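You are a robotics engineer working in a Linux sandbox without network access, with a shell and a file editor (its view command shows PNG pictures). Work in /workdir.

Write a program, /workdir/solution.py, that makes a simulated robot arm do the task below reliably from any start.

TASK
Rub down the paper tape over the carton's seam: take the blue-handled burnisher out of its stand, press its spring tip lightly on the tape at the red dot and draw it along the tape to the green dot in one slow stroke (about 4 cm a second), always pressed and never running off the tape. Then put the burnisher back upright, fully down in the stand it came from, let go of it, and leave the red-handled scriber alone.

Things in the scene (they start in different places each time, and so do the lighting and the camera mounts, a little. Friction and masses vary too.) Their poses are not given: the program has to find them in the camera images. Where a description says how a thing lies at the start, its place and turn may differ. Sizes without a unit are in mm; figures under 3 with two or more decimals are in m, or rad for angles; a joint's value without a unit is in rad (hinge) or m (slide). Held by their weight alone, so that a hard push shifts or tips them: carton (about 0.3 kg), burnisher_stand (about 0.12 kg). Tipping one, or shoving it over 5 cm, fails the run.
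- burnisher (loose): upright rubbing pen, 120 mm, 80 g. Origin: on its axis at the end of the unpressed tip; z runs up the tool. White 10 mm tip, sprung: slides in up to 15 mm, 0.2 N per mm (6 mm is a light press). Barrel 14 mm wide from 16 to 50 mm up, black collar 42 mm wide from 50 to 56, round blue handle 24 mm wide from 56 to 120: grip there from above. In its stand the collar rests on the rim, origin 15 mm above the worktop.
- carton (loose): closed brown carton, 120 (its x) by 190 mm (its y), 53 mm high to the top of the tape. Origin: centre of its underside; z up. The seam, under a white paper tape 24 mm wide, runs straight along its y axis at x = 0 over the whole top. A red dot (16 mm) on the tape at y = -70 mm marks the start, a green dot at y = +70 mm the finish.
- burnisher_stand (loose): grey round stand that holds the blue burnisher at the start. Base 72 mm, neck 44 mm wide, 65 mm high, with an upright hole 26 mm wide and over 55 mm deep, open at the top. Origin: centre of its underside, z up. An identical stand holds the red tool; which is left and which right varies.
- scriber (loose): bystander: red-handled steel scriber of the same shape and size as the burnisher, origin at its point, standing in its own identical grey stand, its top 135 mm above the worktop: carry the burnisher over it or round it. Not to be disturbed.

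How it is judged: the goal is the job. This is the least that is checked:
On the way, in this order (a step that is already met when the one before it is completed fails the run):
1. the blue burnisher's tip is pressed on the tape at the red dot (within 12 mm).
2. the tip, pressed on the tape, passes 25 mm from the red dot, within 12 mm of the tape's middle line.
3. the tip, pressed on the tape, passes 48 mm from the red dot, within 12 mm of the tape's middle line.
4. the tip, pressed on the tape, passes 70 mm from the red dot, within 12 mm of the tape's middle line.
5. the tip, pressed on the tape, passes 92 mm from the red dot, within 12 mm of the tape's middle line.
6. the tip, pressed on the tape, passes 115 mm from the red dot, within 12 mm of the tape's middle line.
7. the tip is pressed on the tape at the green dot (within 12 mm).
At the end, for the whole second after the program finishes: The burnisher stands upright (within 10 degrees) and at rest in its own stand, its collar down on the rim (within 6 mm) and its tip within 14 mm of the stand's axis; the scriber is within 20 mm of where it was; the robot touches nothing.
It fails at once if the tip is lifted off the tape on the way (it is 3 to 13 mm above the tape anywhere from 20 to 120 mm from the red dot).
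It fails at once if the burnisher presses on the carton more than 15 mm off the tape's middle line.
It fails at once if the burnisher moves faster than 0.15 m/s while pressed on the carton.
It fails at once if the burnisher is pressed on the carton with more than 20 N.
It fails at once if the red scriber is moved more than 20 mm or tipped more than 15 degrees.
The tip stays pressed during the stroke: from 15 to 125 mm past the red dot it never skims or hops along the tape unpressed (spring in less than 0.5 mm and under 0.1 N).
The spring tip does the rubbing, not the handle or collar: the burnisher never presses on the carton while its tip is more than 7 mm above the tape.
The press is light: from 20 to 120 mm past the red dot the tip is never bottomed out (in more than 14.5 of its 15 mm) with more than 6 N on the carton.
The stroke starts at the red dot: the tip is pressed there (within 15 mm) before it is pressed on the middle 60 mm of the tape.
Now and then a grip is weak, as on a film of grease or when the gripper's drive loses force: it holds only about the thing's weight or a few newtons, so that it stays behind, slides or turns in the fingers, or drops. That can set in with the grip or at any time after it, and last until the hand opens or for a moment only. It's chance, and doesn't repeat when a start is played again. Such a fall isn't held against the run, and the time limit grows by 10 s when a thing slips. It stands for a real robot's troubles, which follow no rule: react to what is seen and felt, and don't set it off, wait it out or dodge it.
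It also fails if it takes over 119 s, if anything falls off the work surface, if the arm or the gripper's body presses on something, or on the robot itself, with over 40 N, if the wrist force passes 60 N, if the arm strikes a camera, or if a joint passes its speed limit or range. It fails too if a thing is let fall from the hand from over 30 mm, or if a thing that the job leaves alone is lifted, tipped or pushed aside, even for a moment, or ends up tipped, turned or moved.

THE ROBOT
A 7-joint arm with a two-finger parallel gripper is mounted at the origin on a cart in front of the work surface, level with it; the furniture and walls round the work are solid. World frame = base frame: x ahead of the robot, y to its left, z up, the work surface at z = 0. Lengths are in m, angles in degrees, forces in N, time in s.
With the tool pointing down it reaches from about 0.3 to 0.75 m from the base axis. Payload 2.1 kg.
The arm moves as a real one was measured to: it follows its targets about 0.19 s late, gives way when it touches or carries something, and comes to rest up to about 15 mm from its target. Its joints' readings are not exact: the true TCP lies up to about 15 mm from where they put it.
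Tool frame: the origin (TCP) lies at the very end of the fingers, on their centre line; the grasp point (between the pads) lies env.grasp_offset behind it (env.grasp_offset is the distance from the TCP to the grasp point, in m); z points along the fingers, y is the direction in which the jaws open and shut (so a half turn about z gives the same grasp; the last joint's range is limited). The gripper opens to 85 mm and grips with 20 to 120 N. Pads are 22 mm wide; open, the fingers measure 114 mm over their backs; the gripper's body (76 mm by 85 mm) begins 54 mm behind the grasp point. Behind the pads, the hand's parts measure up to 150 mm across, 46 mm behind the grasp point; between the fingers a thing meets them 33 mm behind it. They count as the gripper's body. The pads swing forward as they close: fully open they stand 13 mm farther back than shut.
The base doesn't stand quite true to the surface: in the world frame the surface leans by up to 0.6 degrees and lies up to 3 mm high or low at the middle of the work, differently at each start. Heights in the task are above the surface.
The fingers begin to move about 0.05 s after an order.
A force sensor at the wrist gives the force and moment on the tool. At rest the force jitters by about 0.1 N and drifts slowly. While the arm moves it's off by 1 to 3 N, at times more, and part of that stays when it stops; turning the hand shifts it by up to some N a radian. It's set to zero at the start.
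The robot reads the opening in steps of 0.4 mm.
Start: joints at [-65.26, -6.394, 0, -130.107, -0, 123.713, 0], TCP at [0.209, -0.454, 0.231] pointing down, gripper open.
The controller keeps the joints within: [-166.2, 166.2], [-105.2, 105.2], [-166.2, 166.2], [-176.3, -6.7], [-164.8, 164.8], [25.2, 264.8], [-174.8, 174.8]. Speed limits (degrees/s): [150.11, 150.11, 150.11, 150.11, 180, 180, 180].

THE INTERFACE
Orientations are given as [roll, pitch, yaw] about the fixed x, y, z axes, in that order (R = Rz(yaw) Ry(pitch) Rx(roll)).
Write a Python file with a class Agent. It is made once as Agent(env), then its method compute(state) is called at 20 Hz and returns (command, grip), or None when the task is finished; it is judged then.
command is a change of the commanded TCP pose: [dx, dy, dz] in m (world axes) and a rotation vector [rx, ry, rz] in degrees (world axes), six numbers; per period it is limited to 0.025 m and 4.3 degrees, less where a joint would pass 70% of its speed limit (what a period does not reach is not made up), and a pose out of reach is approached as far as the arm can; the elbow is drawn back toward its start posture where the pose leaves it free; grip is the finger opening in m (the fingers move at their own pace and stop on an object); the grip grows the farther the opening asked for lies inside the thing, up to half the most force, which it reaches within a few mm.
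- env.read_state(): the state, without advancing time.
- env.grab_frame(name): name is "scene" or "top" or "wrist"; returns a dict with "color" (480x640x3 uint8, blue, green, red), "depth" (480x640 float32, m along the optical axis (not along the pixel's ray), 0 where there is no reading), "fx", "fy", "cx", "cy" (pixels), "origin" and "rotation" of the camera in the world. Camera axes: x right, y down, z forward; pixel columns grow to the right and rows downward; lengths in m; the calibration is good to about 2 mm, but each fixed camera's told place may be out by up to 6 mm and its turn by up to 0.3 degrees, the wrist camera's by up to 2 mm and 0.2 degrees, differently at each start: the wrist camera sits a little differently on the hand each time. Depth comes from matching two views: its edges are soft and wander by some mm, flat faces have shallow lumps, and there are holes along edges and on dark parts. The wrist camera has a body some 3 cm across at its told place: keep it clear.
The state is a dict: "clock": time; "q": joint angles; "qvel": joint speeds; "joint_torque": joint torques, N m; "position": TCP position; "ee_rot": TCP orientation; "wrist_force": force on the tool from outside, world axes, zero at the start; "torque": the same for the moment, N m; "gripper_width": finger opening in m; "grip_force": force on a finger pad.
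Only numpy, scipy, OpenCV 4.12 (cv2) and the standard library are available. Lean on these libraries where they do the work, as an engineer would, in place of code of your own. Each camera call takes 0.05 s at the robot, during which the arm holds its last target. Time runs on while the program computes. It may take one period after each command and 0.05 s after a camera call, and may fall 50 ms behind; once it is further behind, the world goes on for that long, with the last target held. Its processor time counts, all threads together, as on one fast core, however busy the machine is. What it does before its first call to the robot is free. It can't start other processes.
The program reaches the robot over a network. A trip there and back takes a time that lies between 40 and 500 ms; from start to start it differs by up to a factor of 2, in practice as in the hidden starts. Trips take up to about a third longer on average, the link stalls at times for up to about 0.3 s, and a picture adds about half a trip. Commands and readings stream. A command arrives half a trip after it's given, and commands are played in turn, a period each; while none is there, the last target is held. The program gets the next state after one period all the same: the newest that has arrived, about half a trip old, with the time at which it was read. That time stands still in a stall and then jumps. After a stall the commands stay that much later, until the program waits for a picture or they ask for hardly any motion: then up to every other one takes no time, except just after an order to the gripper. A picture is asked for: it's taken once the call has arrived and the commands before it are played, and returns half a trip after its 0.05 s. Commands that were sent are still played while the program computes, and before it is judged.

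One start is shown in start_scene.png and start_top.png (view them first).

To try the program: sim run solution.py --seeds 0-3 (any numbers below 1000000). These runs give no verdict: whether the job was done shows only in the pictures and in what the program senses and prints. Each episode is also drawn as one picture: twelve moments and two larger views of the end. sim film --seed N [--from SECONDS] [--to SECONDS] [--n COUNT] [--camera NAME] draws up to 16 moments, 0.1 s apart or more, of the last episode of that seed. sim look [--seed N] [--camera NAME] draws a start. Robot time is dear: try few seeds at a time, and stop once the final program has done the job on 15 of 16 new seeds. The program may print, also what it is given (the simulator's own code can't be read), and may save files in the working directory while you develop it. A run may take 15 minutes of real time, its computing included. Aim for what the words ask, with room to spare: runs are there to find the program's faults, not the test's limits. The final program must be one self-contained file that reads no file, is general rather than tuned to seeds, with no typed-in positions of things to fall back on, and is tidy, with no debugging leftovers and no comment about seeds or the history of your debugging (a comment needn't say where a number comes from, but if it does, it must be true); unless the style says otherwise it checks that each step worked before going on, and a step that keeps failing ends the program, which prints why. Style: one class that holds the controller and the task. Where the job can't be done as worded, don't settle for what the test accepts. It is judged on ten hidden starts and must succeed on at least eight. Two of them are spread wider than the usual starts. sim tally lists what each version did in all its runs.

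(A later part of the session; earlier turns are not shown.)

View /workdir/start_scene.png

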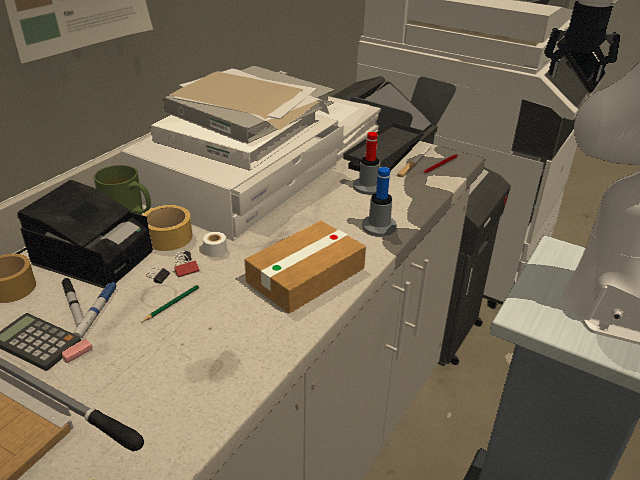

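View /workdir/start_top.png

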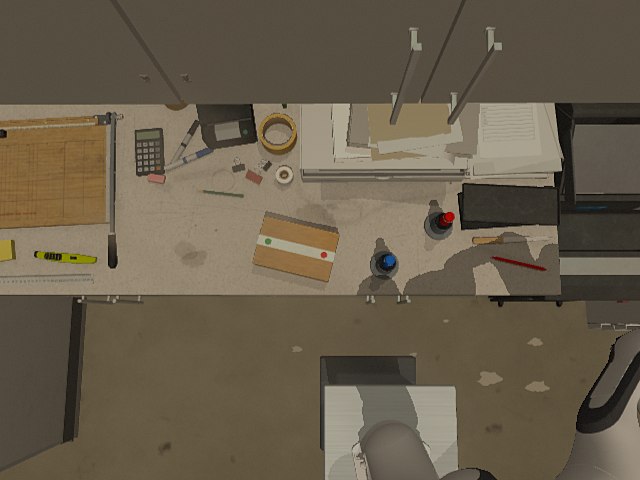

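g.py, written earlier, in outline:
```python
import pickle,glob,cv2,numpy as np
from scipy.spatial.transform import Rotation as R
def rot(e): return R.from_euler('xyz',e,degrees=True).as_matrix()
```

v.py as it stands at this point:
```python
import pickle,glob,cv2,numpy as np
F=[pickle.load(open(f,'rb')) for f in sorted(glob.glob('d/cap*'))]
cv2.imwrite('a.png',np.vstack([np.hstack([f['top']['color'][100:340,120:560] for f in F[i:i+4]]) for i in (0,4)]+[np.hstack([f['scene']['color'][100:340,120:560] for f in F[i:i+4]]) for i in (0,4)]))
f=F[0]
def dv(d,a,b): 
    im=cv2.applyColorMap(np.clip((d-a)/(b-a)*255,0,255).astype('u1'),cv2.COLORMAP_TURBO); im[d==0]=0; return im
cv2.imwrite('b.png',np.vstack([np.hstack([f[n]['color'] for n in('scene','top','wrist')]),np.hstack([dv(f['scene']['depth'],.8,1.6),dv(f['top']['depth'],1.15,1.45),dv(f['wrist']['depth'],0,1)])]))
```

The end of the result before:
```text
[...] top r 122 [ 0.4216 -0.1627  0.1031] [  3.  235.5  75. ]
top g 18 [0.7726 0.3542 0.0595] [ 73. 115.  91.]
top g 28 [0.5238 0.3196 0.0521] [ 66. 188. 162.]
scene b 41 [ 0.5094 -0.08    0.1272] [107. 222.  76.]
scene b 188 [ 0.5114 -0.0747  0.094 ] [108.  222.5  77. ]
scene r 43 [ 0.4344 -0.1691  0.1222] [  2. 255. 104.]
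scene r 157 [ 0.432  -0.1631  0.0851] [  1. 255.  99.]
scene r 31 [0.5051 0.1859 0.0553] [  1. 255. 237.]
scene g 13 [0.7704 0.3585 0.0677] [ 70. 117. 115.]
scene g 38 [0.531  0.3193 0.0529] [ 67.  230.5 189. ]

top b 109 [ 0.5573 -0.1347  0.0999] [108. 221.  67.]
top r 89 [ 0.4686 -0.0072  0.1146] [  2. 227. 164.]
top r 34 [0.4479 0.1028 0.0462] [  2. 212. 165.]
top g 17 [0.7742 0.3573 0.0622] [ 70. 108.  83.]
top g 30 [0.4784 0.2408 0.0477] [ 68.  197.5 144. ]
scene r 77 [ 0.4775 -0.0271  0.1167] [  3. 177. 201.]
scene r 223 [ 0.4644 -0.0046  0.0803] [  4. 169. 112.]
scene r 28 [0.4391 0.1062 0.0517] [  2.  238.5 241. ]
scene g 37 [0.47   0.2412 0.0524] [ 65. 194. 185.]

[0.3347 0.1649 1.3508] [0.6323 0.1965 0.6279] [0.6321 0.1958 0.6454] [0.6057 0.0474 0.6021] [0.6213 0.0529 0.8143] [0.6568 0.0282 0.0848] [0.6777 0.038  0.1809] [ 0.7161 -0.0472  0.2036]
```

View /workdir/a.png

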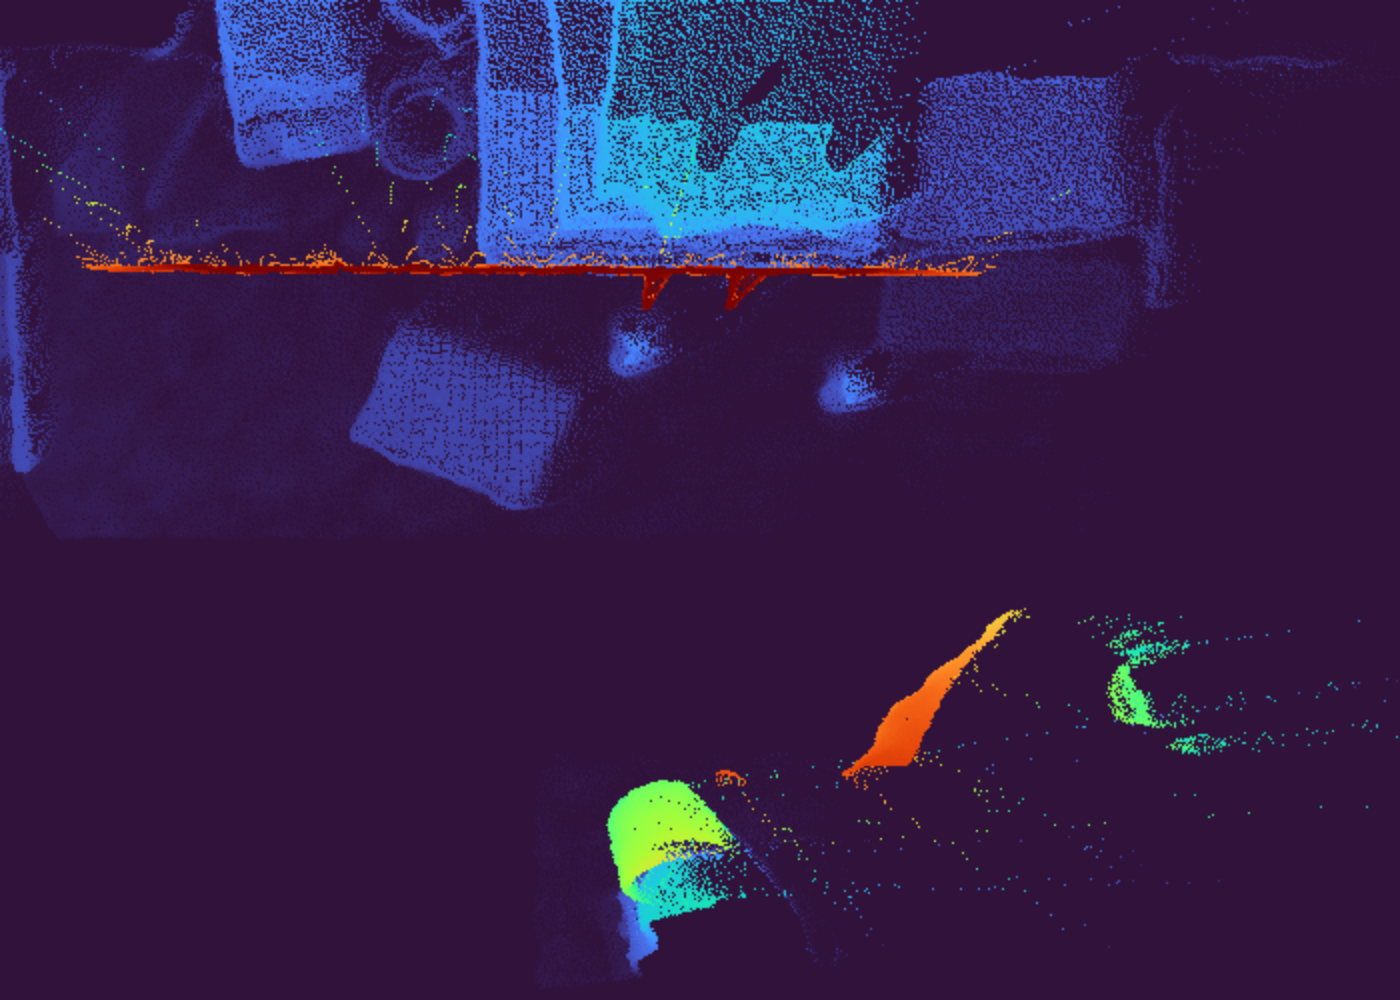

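```bash
cd /workdir; cat > probe.py <<'E'
import numpy as np, pickle, time, cv2
from scipy.spatial.transform import Rotation as R
def rot(e): return R.from_euler('xyz',e,degrees=True)
def cloud(f):
    v,u=np.mgrid[:480,:640]; d=f['depth']
    return np.dstack([(u-f['cx'])/f['fx']*d,(v-f['cy'])/f['fy']*d,d])@rot(f['rotation']).as_matrix().T+f['origin']
class Agent:
    def __init__(s, env):
        s.env=env; s.st=env.read_state(); s.p=s.st['position'].copy(); s.R=rot(s.st['ee_rot']); s.g=.085; s.log=[]; s.fr=[]; s.gen=s.task(); s.tag=''
    def compute(s, st):
        s.st=st
        c=next(s.gen,None)
        if c is None:
            pickle.dump((s.log,s.fr),open('/workdir/d/probe_%d.pkl'%(time.time()*1000),'wb')); return None
        s.log.append((s.tag,s.p.copy(),s.R.as_matrix(),st))
        return c,s.g
    def step(s,p,Rn):
        c=np.r_[p-s.p,(Rn*s.R.inv()).as_rotvec(degrees=True)]; s.p=np.array(p); s.R=Rn; return c
    def move(s,p,Rn=None,v=.15):
        Rn=Rn or s.R; p0=s.p.copy(); R0=s.R; rv=(Rn*R0.inv()).as_rotvec()
        n=int(max(np.linalg.norm(p-p0)/v,np.linalg.norm(rv)/.7,.3)*20)
        for i in range(1,n+1):
            a=.5-.5*np.cos(np.pi*i/n); yield s.step(p0+a*(p-p0),R.from_rotvec(a*rv)*R0)
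    def wait(s,t):
        for i in range(int(t*20)): yield np.zeros(6)
    def servo(s,p,v=.15,Rn=None):
        p=np.array(p)
        yield from s.move(p+(s.p-s.st['position']),Rn,v); yield from s.wait(.8)
        for i in range(3):
            e=p-s.st['position']; print(s.tag,'err',np.round(e*1e3,1),np.round((s.R*rot(s.st['ee_rot']).inv()).as_rotvec(degrees=True),2))
            if np.linalg.norm(e)<.001: break
            yield from s.move(s.p+e); yield from s.wait(.7)
    def snap(s,n='wrist'):
        f=s.env.grab_frame(n); f['st']=s.env.read_state(); f['tag']=s.tag; f['n']=n; s.fr.append(f); return f
    def find(s,f,c,z0,z1):
        P=cloud(f);h=cv2.cvtColor(f['color'],cv2.COLOR_BGR2HSV);ok=(f['depth']>0)&(P[...,0]>.25)&(P[...,0]<.63)&(P[...,2]>z0)&(P[...,2]<z1)&(h[...,1]>90)&(h[...,2]>40)
        m=dict(b=(h[...,0]>95)&(h[...,0]<130),r=(h[...,0]<7)|(h[...,0]>170),g=(h[...,0]>50)&(h[...,0]<90))[c]
        return P[m&ok]
    def task(s):
        f=s.snap('top'); b=np.median(s.find(f,'b',.09,.16),0); r=np.median(s.find(f,'r',.035,.065),0); g=np.median(s.find(f,'g',.035,.065),0)
        s.tag='above'; yield from s.servo([b[0],b[1],.19],Rn=rot([180,0,0]))
        f=s.snap(); P=s.find(f,'b',.08,.16); zt=np.percentile(P[:,2],85); b=np.median(P[P[:,2]>zt-.003],0); print(b)
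        s.tag='above2'; yield from s.servo([b[0],b[1],b[2]+.015]); s.snap()
        s.tag='down'; yield from s.servo([b[0],b[1],b[2]-.04],.06); s.snap()
        s.tag='close'; s.g=0; yield from s.wait(1.5); s.snap(); s.snap('scene')
        s.tag='lift'; yield from s.servo([b[0],b[1],b[2]+.03],.06); s.snap(); s.snap('scene')
        yield from s.move(s.p+[0,0,.065])
        s.tag='carton'; yield from s.servo([r[0],r[1],.23]); s.snap()
        s.tag='hover'; yield from s.servo([r[0],r[1],.16]); s.snap(); s.snap('scene')
        s.tag='stroke'; d=(g-r)*[1,1,0]
        for i in range(70): yield s.step(s.p+d/70,s.R)
        yield from s.wait(1); s.snap()
        s.tag='back'; yield from s.move(s.p+[0,0,.07]); yield from s.servo([b[0],b[1],.23]); s.snap()
        yield from s.servo([b[0],b[1],b[2]+.025]); s.snap()
        s.tag='insert'; yield from s.servo([b[0],b[1],b[2]-.04],.03); s.snap(); s.g=.085; yield from s.wait(1)
        yield from s.move(s.p+[0,0,.08]);yield from s.wait(1)
E
sim run probe.py --seeds 0-1; ls pics
```

```text
seed 0: ran (57.88 s, 0.06 s of it while the program computed)
  peaks (forces smoothed over 0.04 s; joint_speed as a share of its limit): {'wrist_N': 2.58, 'joint_speed': 0.17}
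  printed:
    above err [ 6.1 -3.8  1. ] [-0.68 -0.25  1.04]
    above err [-0.9  0.5  0.2] [-0.61  0.06  1.01]
    above err [-1.1  0.5  0.4] [-0.49  0.02  0.94]
    [ 0.51661451 -0.16067051  0.14243489]
    above2 err [ 0.6 -0.2  0.9] [-0.75 -0.75  0.91]
    above2 err [ 0.4 -0.2  0.9] [-0.66 -0.75  0.87]
    above2 err [-0.1  0.2  0.3] [-0.59 -0.69  0.87]
    down err [-1.4  0.3 -3.6] [-0.66 -0.69  0.88]
    down err [-0.5  0.3 -2.2] [-0.6  -0.65  0.88]
    down err [ 0.3 -0.  -0.3] [-0.58 -0.64  0.86]
    lift err [-4.2  1.5  9.7] [-0.03  0.64  0.78]
    lift err [-1.8  0.6  0.2] [-0.03  0.59  0.75]
    lift err [-1.4  0.5  0.3] [-0.04  0.52  0.75]
    carton err [  5.9   1.6 -66.7] [ 0.41  0.88 -0.66]
    carton err [ 5.5 -1.4  0.6] [-0.26 -1.6  -0.3 ]
    carton err [ 1.4  0.4 -1.5] [-0.33 -1.14 -0.12]
    hover err [-2.6 -0.9  3.8] [-0.28 -1.48 -0.24]
    hover err [-4.2 -1.7 -0.4] [-0.43 -0.97 -0.27]
    hover err [-2.8 -0.9 -0.5] [-0.41 -1.   -0.24]
    back err [ -2.3  -3.1 -67.9] [0.16 0.79 0.64]
    back err [3.  2.2 1.2] [ 0.46 -1.48  0.55]
    back err [ 0.8 -0.4  0.3] [ 0.47 -1.27  0.22]
    back err [-0.   0.3  0.1] [ 0.49 -1.38  0.38]
    insert err [-0.6 -0.1 -7.1] [ 0.46 -1.11  0.27]
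    insert err [-0.2 -0.1 -0.5] [ 0.42 -1.01  0.3 ]
seed 1: ran (59.7 s)
  peaks (forces smoothed over 0.04 s; joint_speed as a share of its limit): {'wrist_N': 8.51, 'joint_speed': 0.27}
  printed:
    above err [7.6 2.1 1. ] [-0.39 -0.67 -0.21]
    above err [-0.5 -0.4  0.2] [-0.5  -0.49 -0.24]
    [0.47993352 0.10483308 0.14104667]
    above2 err [-1.2 -1.   2.6] [-0.44 -1.07  0.4 ]
    above2 err [-1.9 -0.8  2.1] [-0.47 -1.    0.45]
    above2 err [-2.7 -0.6 -0.2] [-0.51 -0.74  0.47]
    down err [ 5.4  1.5 -4.5] [-0.43 -1.    0.4 ]
    down err [ 4.3  1.  -1.1] [-0.44 -0.84  0.35]
    down err [ 0.1  0.1 -0.2] [-0.45 -0.77  0.35]
    lift err [-8.6 -1.8  8.6] [-0.61  0.43  0.24]
    lift err [-5.  -1.  -1.6] [-0.57  0.31  0.23]
    lift err [1.2 0.3 1. ] [-0.47 -0.1   0.23]
    carton err [  5.7   0.9 -66.4] [-1.01  0.34 -0.43]
    carton err [2.3 1.7 2.9] [-0.3  -1.64 -0.25]
    carton err [-0.6 -0.3 -1.5] [-0.39 -1.05 -0.34]
    hover err [1.3 0.6 1.8] [-0.18 -1.36 -0.27]
    hover err [-0.5 -0.1  0. ] [-0.23 -1.11 -0.28]
    back err [ -9.7  -6.6 -67.8] [-0.59  0.2   0.95]
    back err [10.6  4.  -0.4] [ 0.15 -1.43  0.83]
    back err [ 5.   1.7 -2.1] [ 0.28 -0.68  0.6 ]
    back err [-5.5 -0.   4.9] [ 0.92 -1.06  0.49]
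    back err [-7.4 -1.7 -1.3] [ 0.74 -0.35  0.36]
    back err [1.  0.2 0.1] [ 0.8  -0.71  0.37]
    insert err [ 4.3  1.  -6.2] [ 0.84 -0.77  0.31]
    insert err [ 2.7  0.6 -0.3] [ 0.81 -0.63  0.29]
    insert err [ 2.2  0.5 -0.4] [ 0.8  -0.6   0.29]
seed 0 drawn, picture: /workdir/pics/film_10_0.png
seed 1 drawn, picture: /workdir/pics/film_10_1.png
2 run
film_10_0.png
film_10_1.png
```

```bash
cd /workdir; python3 -c "import matplotlib; print(matplotlib.__version__)"; cat > v.py <<'E'
import pickle,glob,cv2,numpy as np
from g import *
log,fr=pickle.load(open(sorted(glob.glob('d/probe*'))[1],'rb'))
def dv(d,a,b): 
    im=cv2.applyColorMap(np.clip((d-a)/(b-a)*255,0,255).astype('u1'),cv2.COLORMAP_TURBO); im[d==0]=0; return im
print([(f['tag'],f['n']) for f in fr])
w=[f for f in fr if f['n']=='wrist']
w=[w[i] for i in (0,2,3,4,6,9)]
cv2.imwrite('a.png',np.vstack([np.hstack([f['color'] for f in w[:3]]),np.hstack([dv(f['depth'],.1,.35) for f in w[:3]]),np.hstack([f['color'] for f in w[3:]]),np.hstack([dv(f['depth'],.1,.35) for f in w[3:]])]))
E
python3 v.py
```

View /workdir/a.png

View /workdir/pics/film_10_1.png

```text
[('', 'top'), ('above', 'wrist'), ('above2', 'wrist'), ('down', 'wrist'), ('close', 'wrist'), ('close', 'scene'), ('lift', 'wrist'), ('lift', 'scene'), ('carton', 'wrist'), ('hover', 'wrist'), ('hover', 'scene'), ('stroke', 'wrist'), ('back', 'wrist'), ('back', 'wrist'), ('insert', 'wrist')]
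Traceback (most recent call last):
  File "<string>", line 1, in <module>
    import matplotlib; print(matplotlib.__version__)
    ^^^^^^^^^^^^^^^^^
ModuleNotFoundError: No module named 'matplotlib'
```

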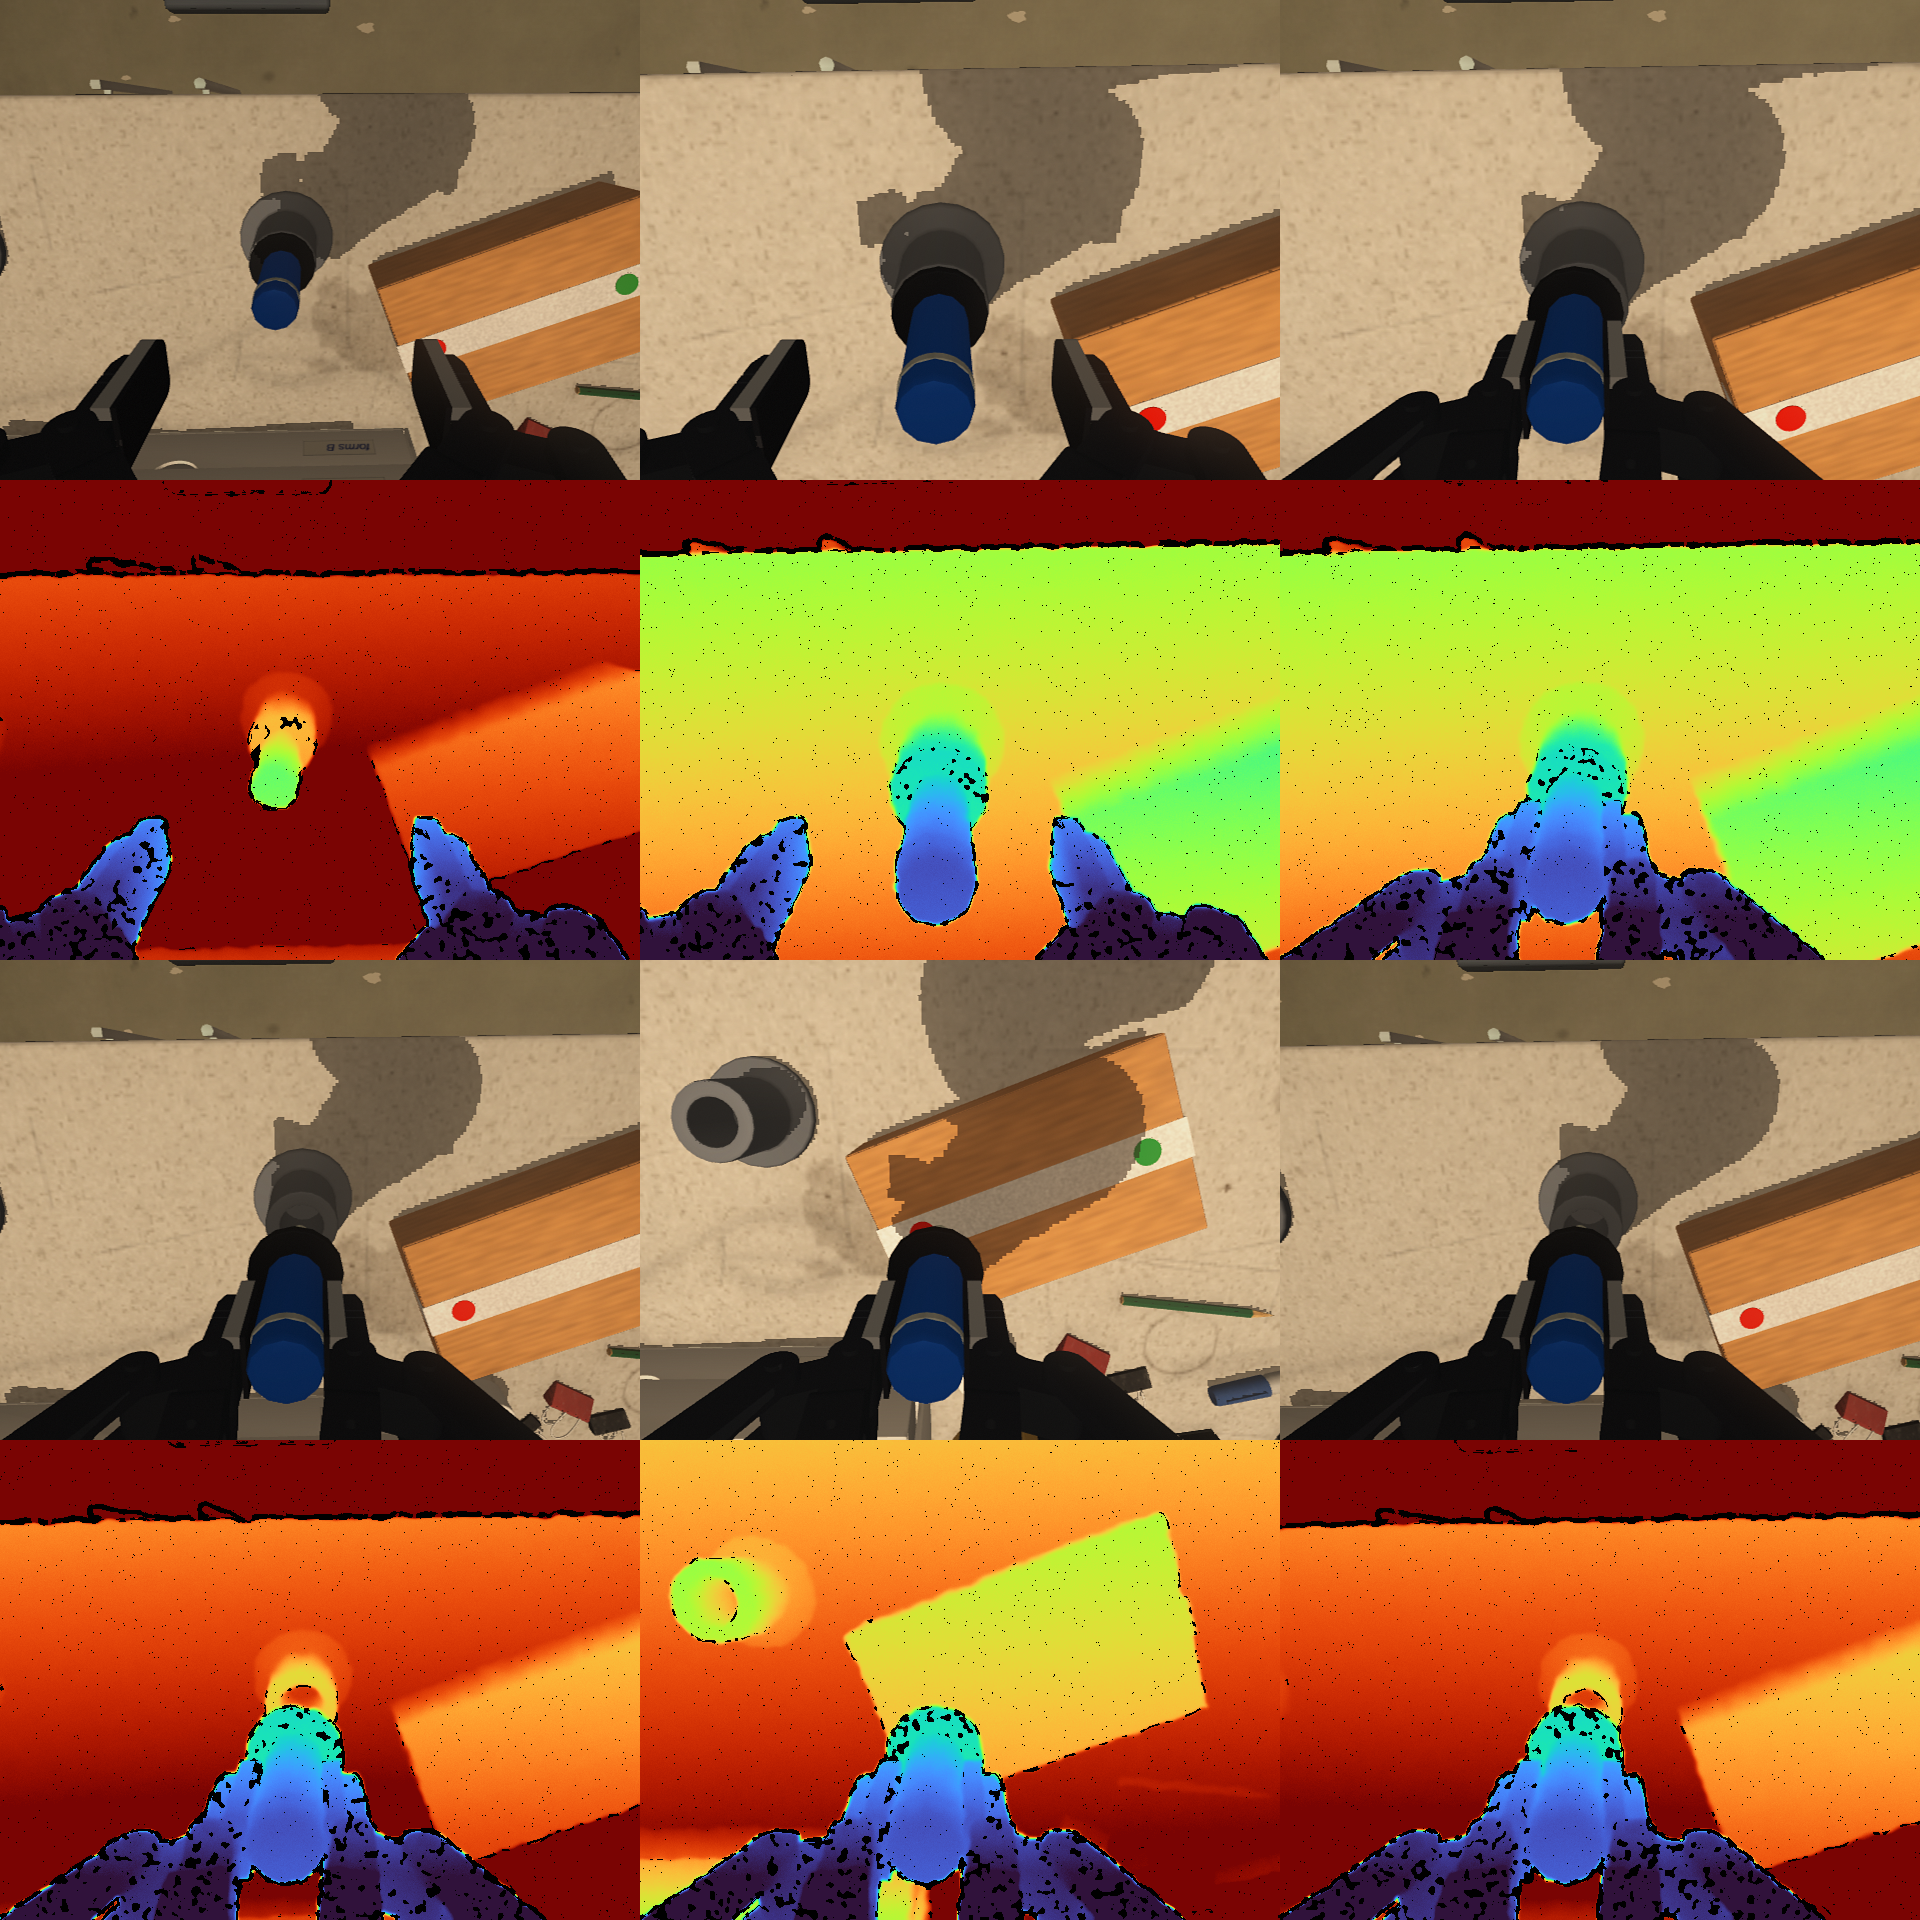

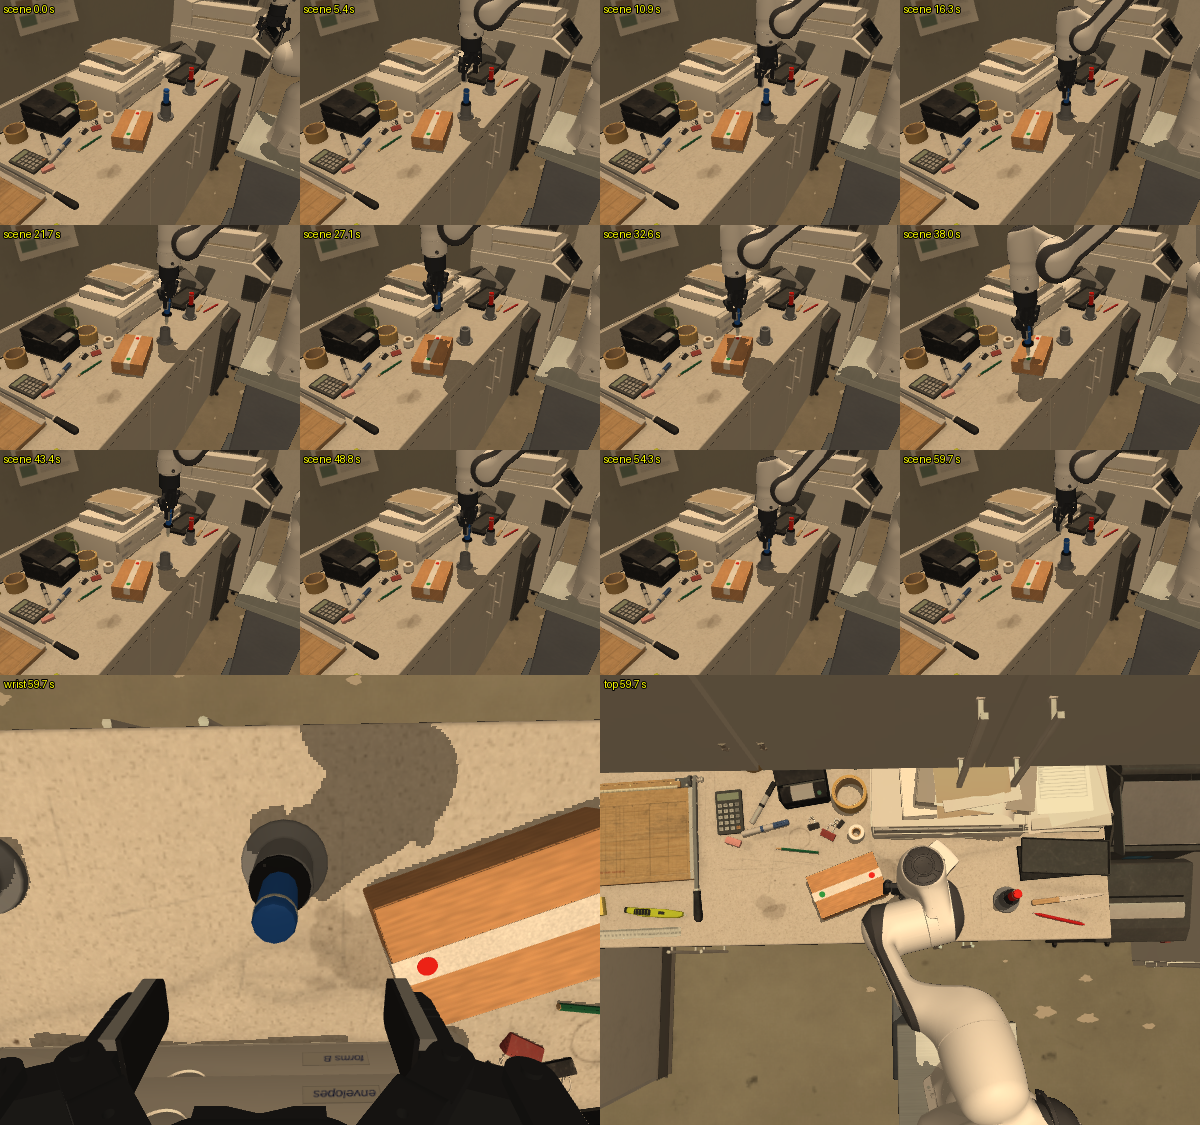

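```bash
cd /workdir; cat > k.py <<'E'
from g import *
DH=[(0,.333,0),(0,0,-90),(0,.316,90),(.0825,0,90),(-.0825,.384,-90),(0,0,90),(.088,0,90)]
def fk(q,L=0):
    T=np.eye(4);Z=[];O=[]
    for (a,d,al),t in zip(DH,np.radians(q)):
        al=np.radians(al);c,s,ca,sa=np.cos(t),np.sin(t),np.cos(al),np.sin(al)
        T=T@np.array([[c,-s,0,a],[s*ca,c*ca,-sa,-d*sa],[s*sa,c*sa,ca,d*ca],[0,0,0,1]]);Z.append(T[:3,2]);O.append(T[:3,3])
    p=T[:3,3]+L*T[:3,2];Z=np.array(Z);O=np.array(O)
    return p,T[:3,:3],np.vstack([np.cross(Z,p-O).T,Z.T])
def plot(rows,t,name,tags=None,W=1800,H=190):
    im=np.full((H*len(rows),W,3),255,'u1');C=[(0,0,255),(0,160,0),(255,0,0),(0,0,0),(200,0,200),(0,160,200),(200,200,0)]
    X=(t-t[0])/(t[-1]-t[0])*(W-1)
    for i,(n,Y) in enumerate(rows):
        Y=np.array(Y).reshape(len(t),-1);lo,hi=np.nanmin(Y),np.nanmax(Y)+1e-9;f=lambda y:i*H+H-8-(y-lo)/(hi-lo)*(H-26)
        if lo<0<hi: cv2.line(im,(0,int(f(0))),(W,int(f(0))),(190,190,190))
        cv2.line(im,(0,i*H),(W,i*H),(0,0,0))
        for j in range(Y.shape[1]): cv2.polylines(im,[np.c_[X,f(np.nan_to_num(Y[:,j]))].astype('i4')],False,C[j],1,cv2.LINE_AA)
        cv2.putText(im,f'{n} [{lo:.2f},{hi:.2f}]',(5,i*H+14),0,.5,(0,0,0))
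    for s in range(int(t[0])+1,int(t[-1])+1,5): cv2.putText(im,str(s),(int(np.interp(s,t,X)),H*len(rows)-3),0,.4,(0,0,0))
    if tags:
      for k in range(1,len(t)):
        if tags[k]!=tags[k-1]: cv2.line(im,(int(X[k]),0),(int(X[k]),9999),(200,200,200));cv2.putText(im,tags[k],(int(X[k]),30+12*(k%3)),0,.4,(0,0,0))
    cv2.imwrite(name,im)
if __name__=='__main__':
  log,fr=pickle.load(open(sorted(glob.glob('d/probe*'))[1],'rb'))
  for l in log[::300]:
    p,Rm,J=fk(l[3]['q']);print(Rm.T@(l[3]['position']-p),R.from_matrix(Rm.T@rot(l[3]['ee_rot'])).as_rotvec(degrees=True),l[3]['q'])
  L=(Rm.T@(l[3]['position']-p))[2]
  t=np.array([l[3]['clock'] for l in log]);E=[];D=[]
  for i,l in enumerate(log):
    c=log[max(i-9,0)];st=l[3];e=np.r_[c[1]-st['position'],R.from_matrix(c[2]@rot(st['ee_rot']).T).as_rotvec()];E.append(e)
    J=fk(st['q'],L)[2];D.append(np.degrees(np.linalg.pinv(J)@e))
  E=np.array(E);D=np.array(D);Q=np.array([l[3]['q'] for l in log]);V=np.array([l[3]['qvel'] for l in log])
  plot([('err mm',np.clip(E[:,:3]*1e3,-15,15))]+[('j%d'%(j+1),np.c_[np.clip(D[:,j],-1.5,1.5),np.clip(V[:,j]/3,-1.5,1.5)]) for j in range(7)]+[('F',[l[3]['wrist_force'] for l in log]),('grip',[(l[3]['grip_force'],l[3]['gripper_width']*1e3) for l in log])],t,'a.png',[l[0] for l in log])
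E
python3 k.py
```

View /workdir/a.png

```text
[-0.     -0.      0.2804] [ 0. -0. -0.] [ -65.2597   -6.377     0.0002 -130.2592    0.0003  123.7199   -0.0005]
[-0.     -0.      0.2804] [ 0. -0.  0.] [  10.7128    5.1113    1.3884 -138.0031    0.742   142.5041   11.8389]
[-0.     -0.      0.2804] [ 0. -0.  0.] [  27.3347   13.955     1.8852 -114.5473    0.3279  128.1365   28.7414]
[-0.     -0.      0.2804] [ 0. -0.  0.] [  13.7284    3.786    -1.1842 -138.4884   -0.9244  141.3289   13.5816]
```

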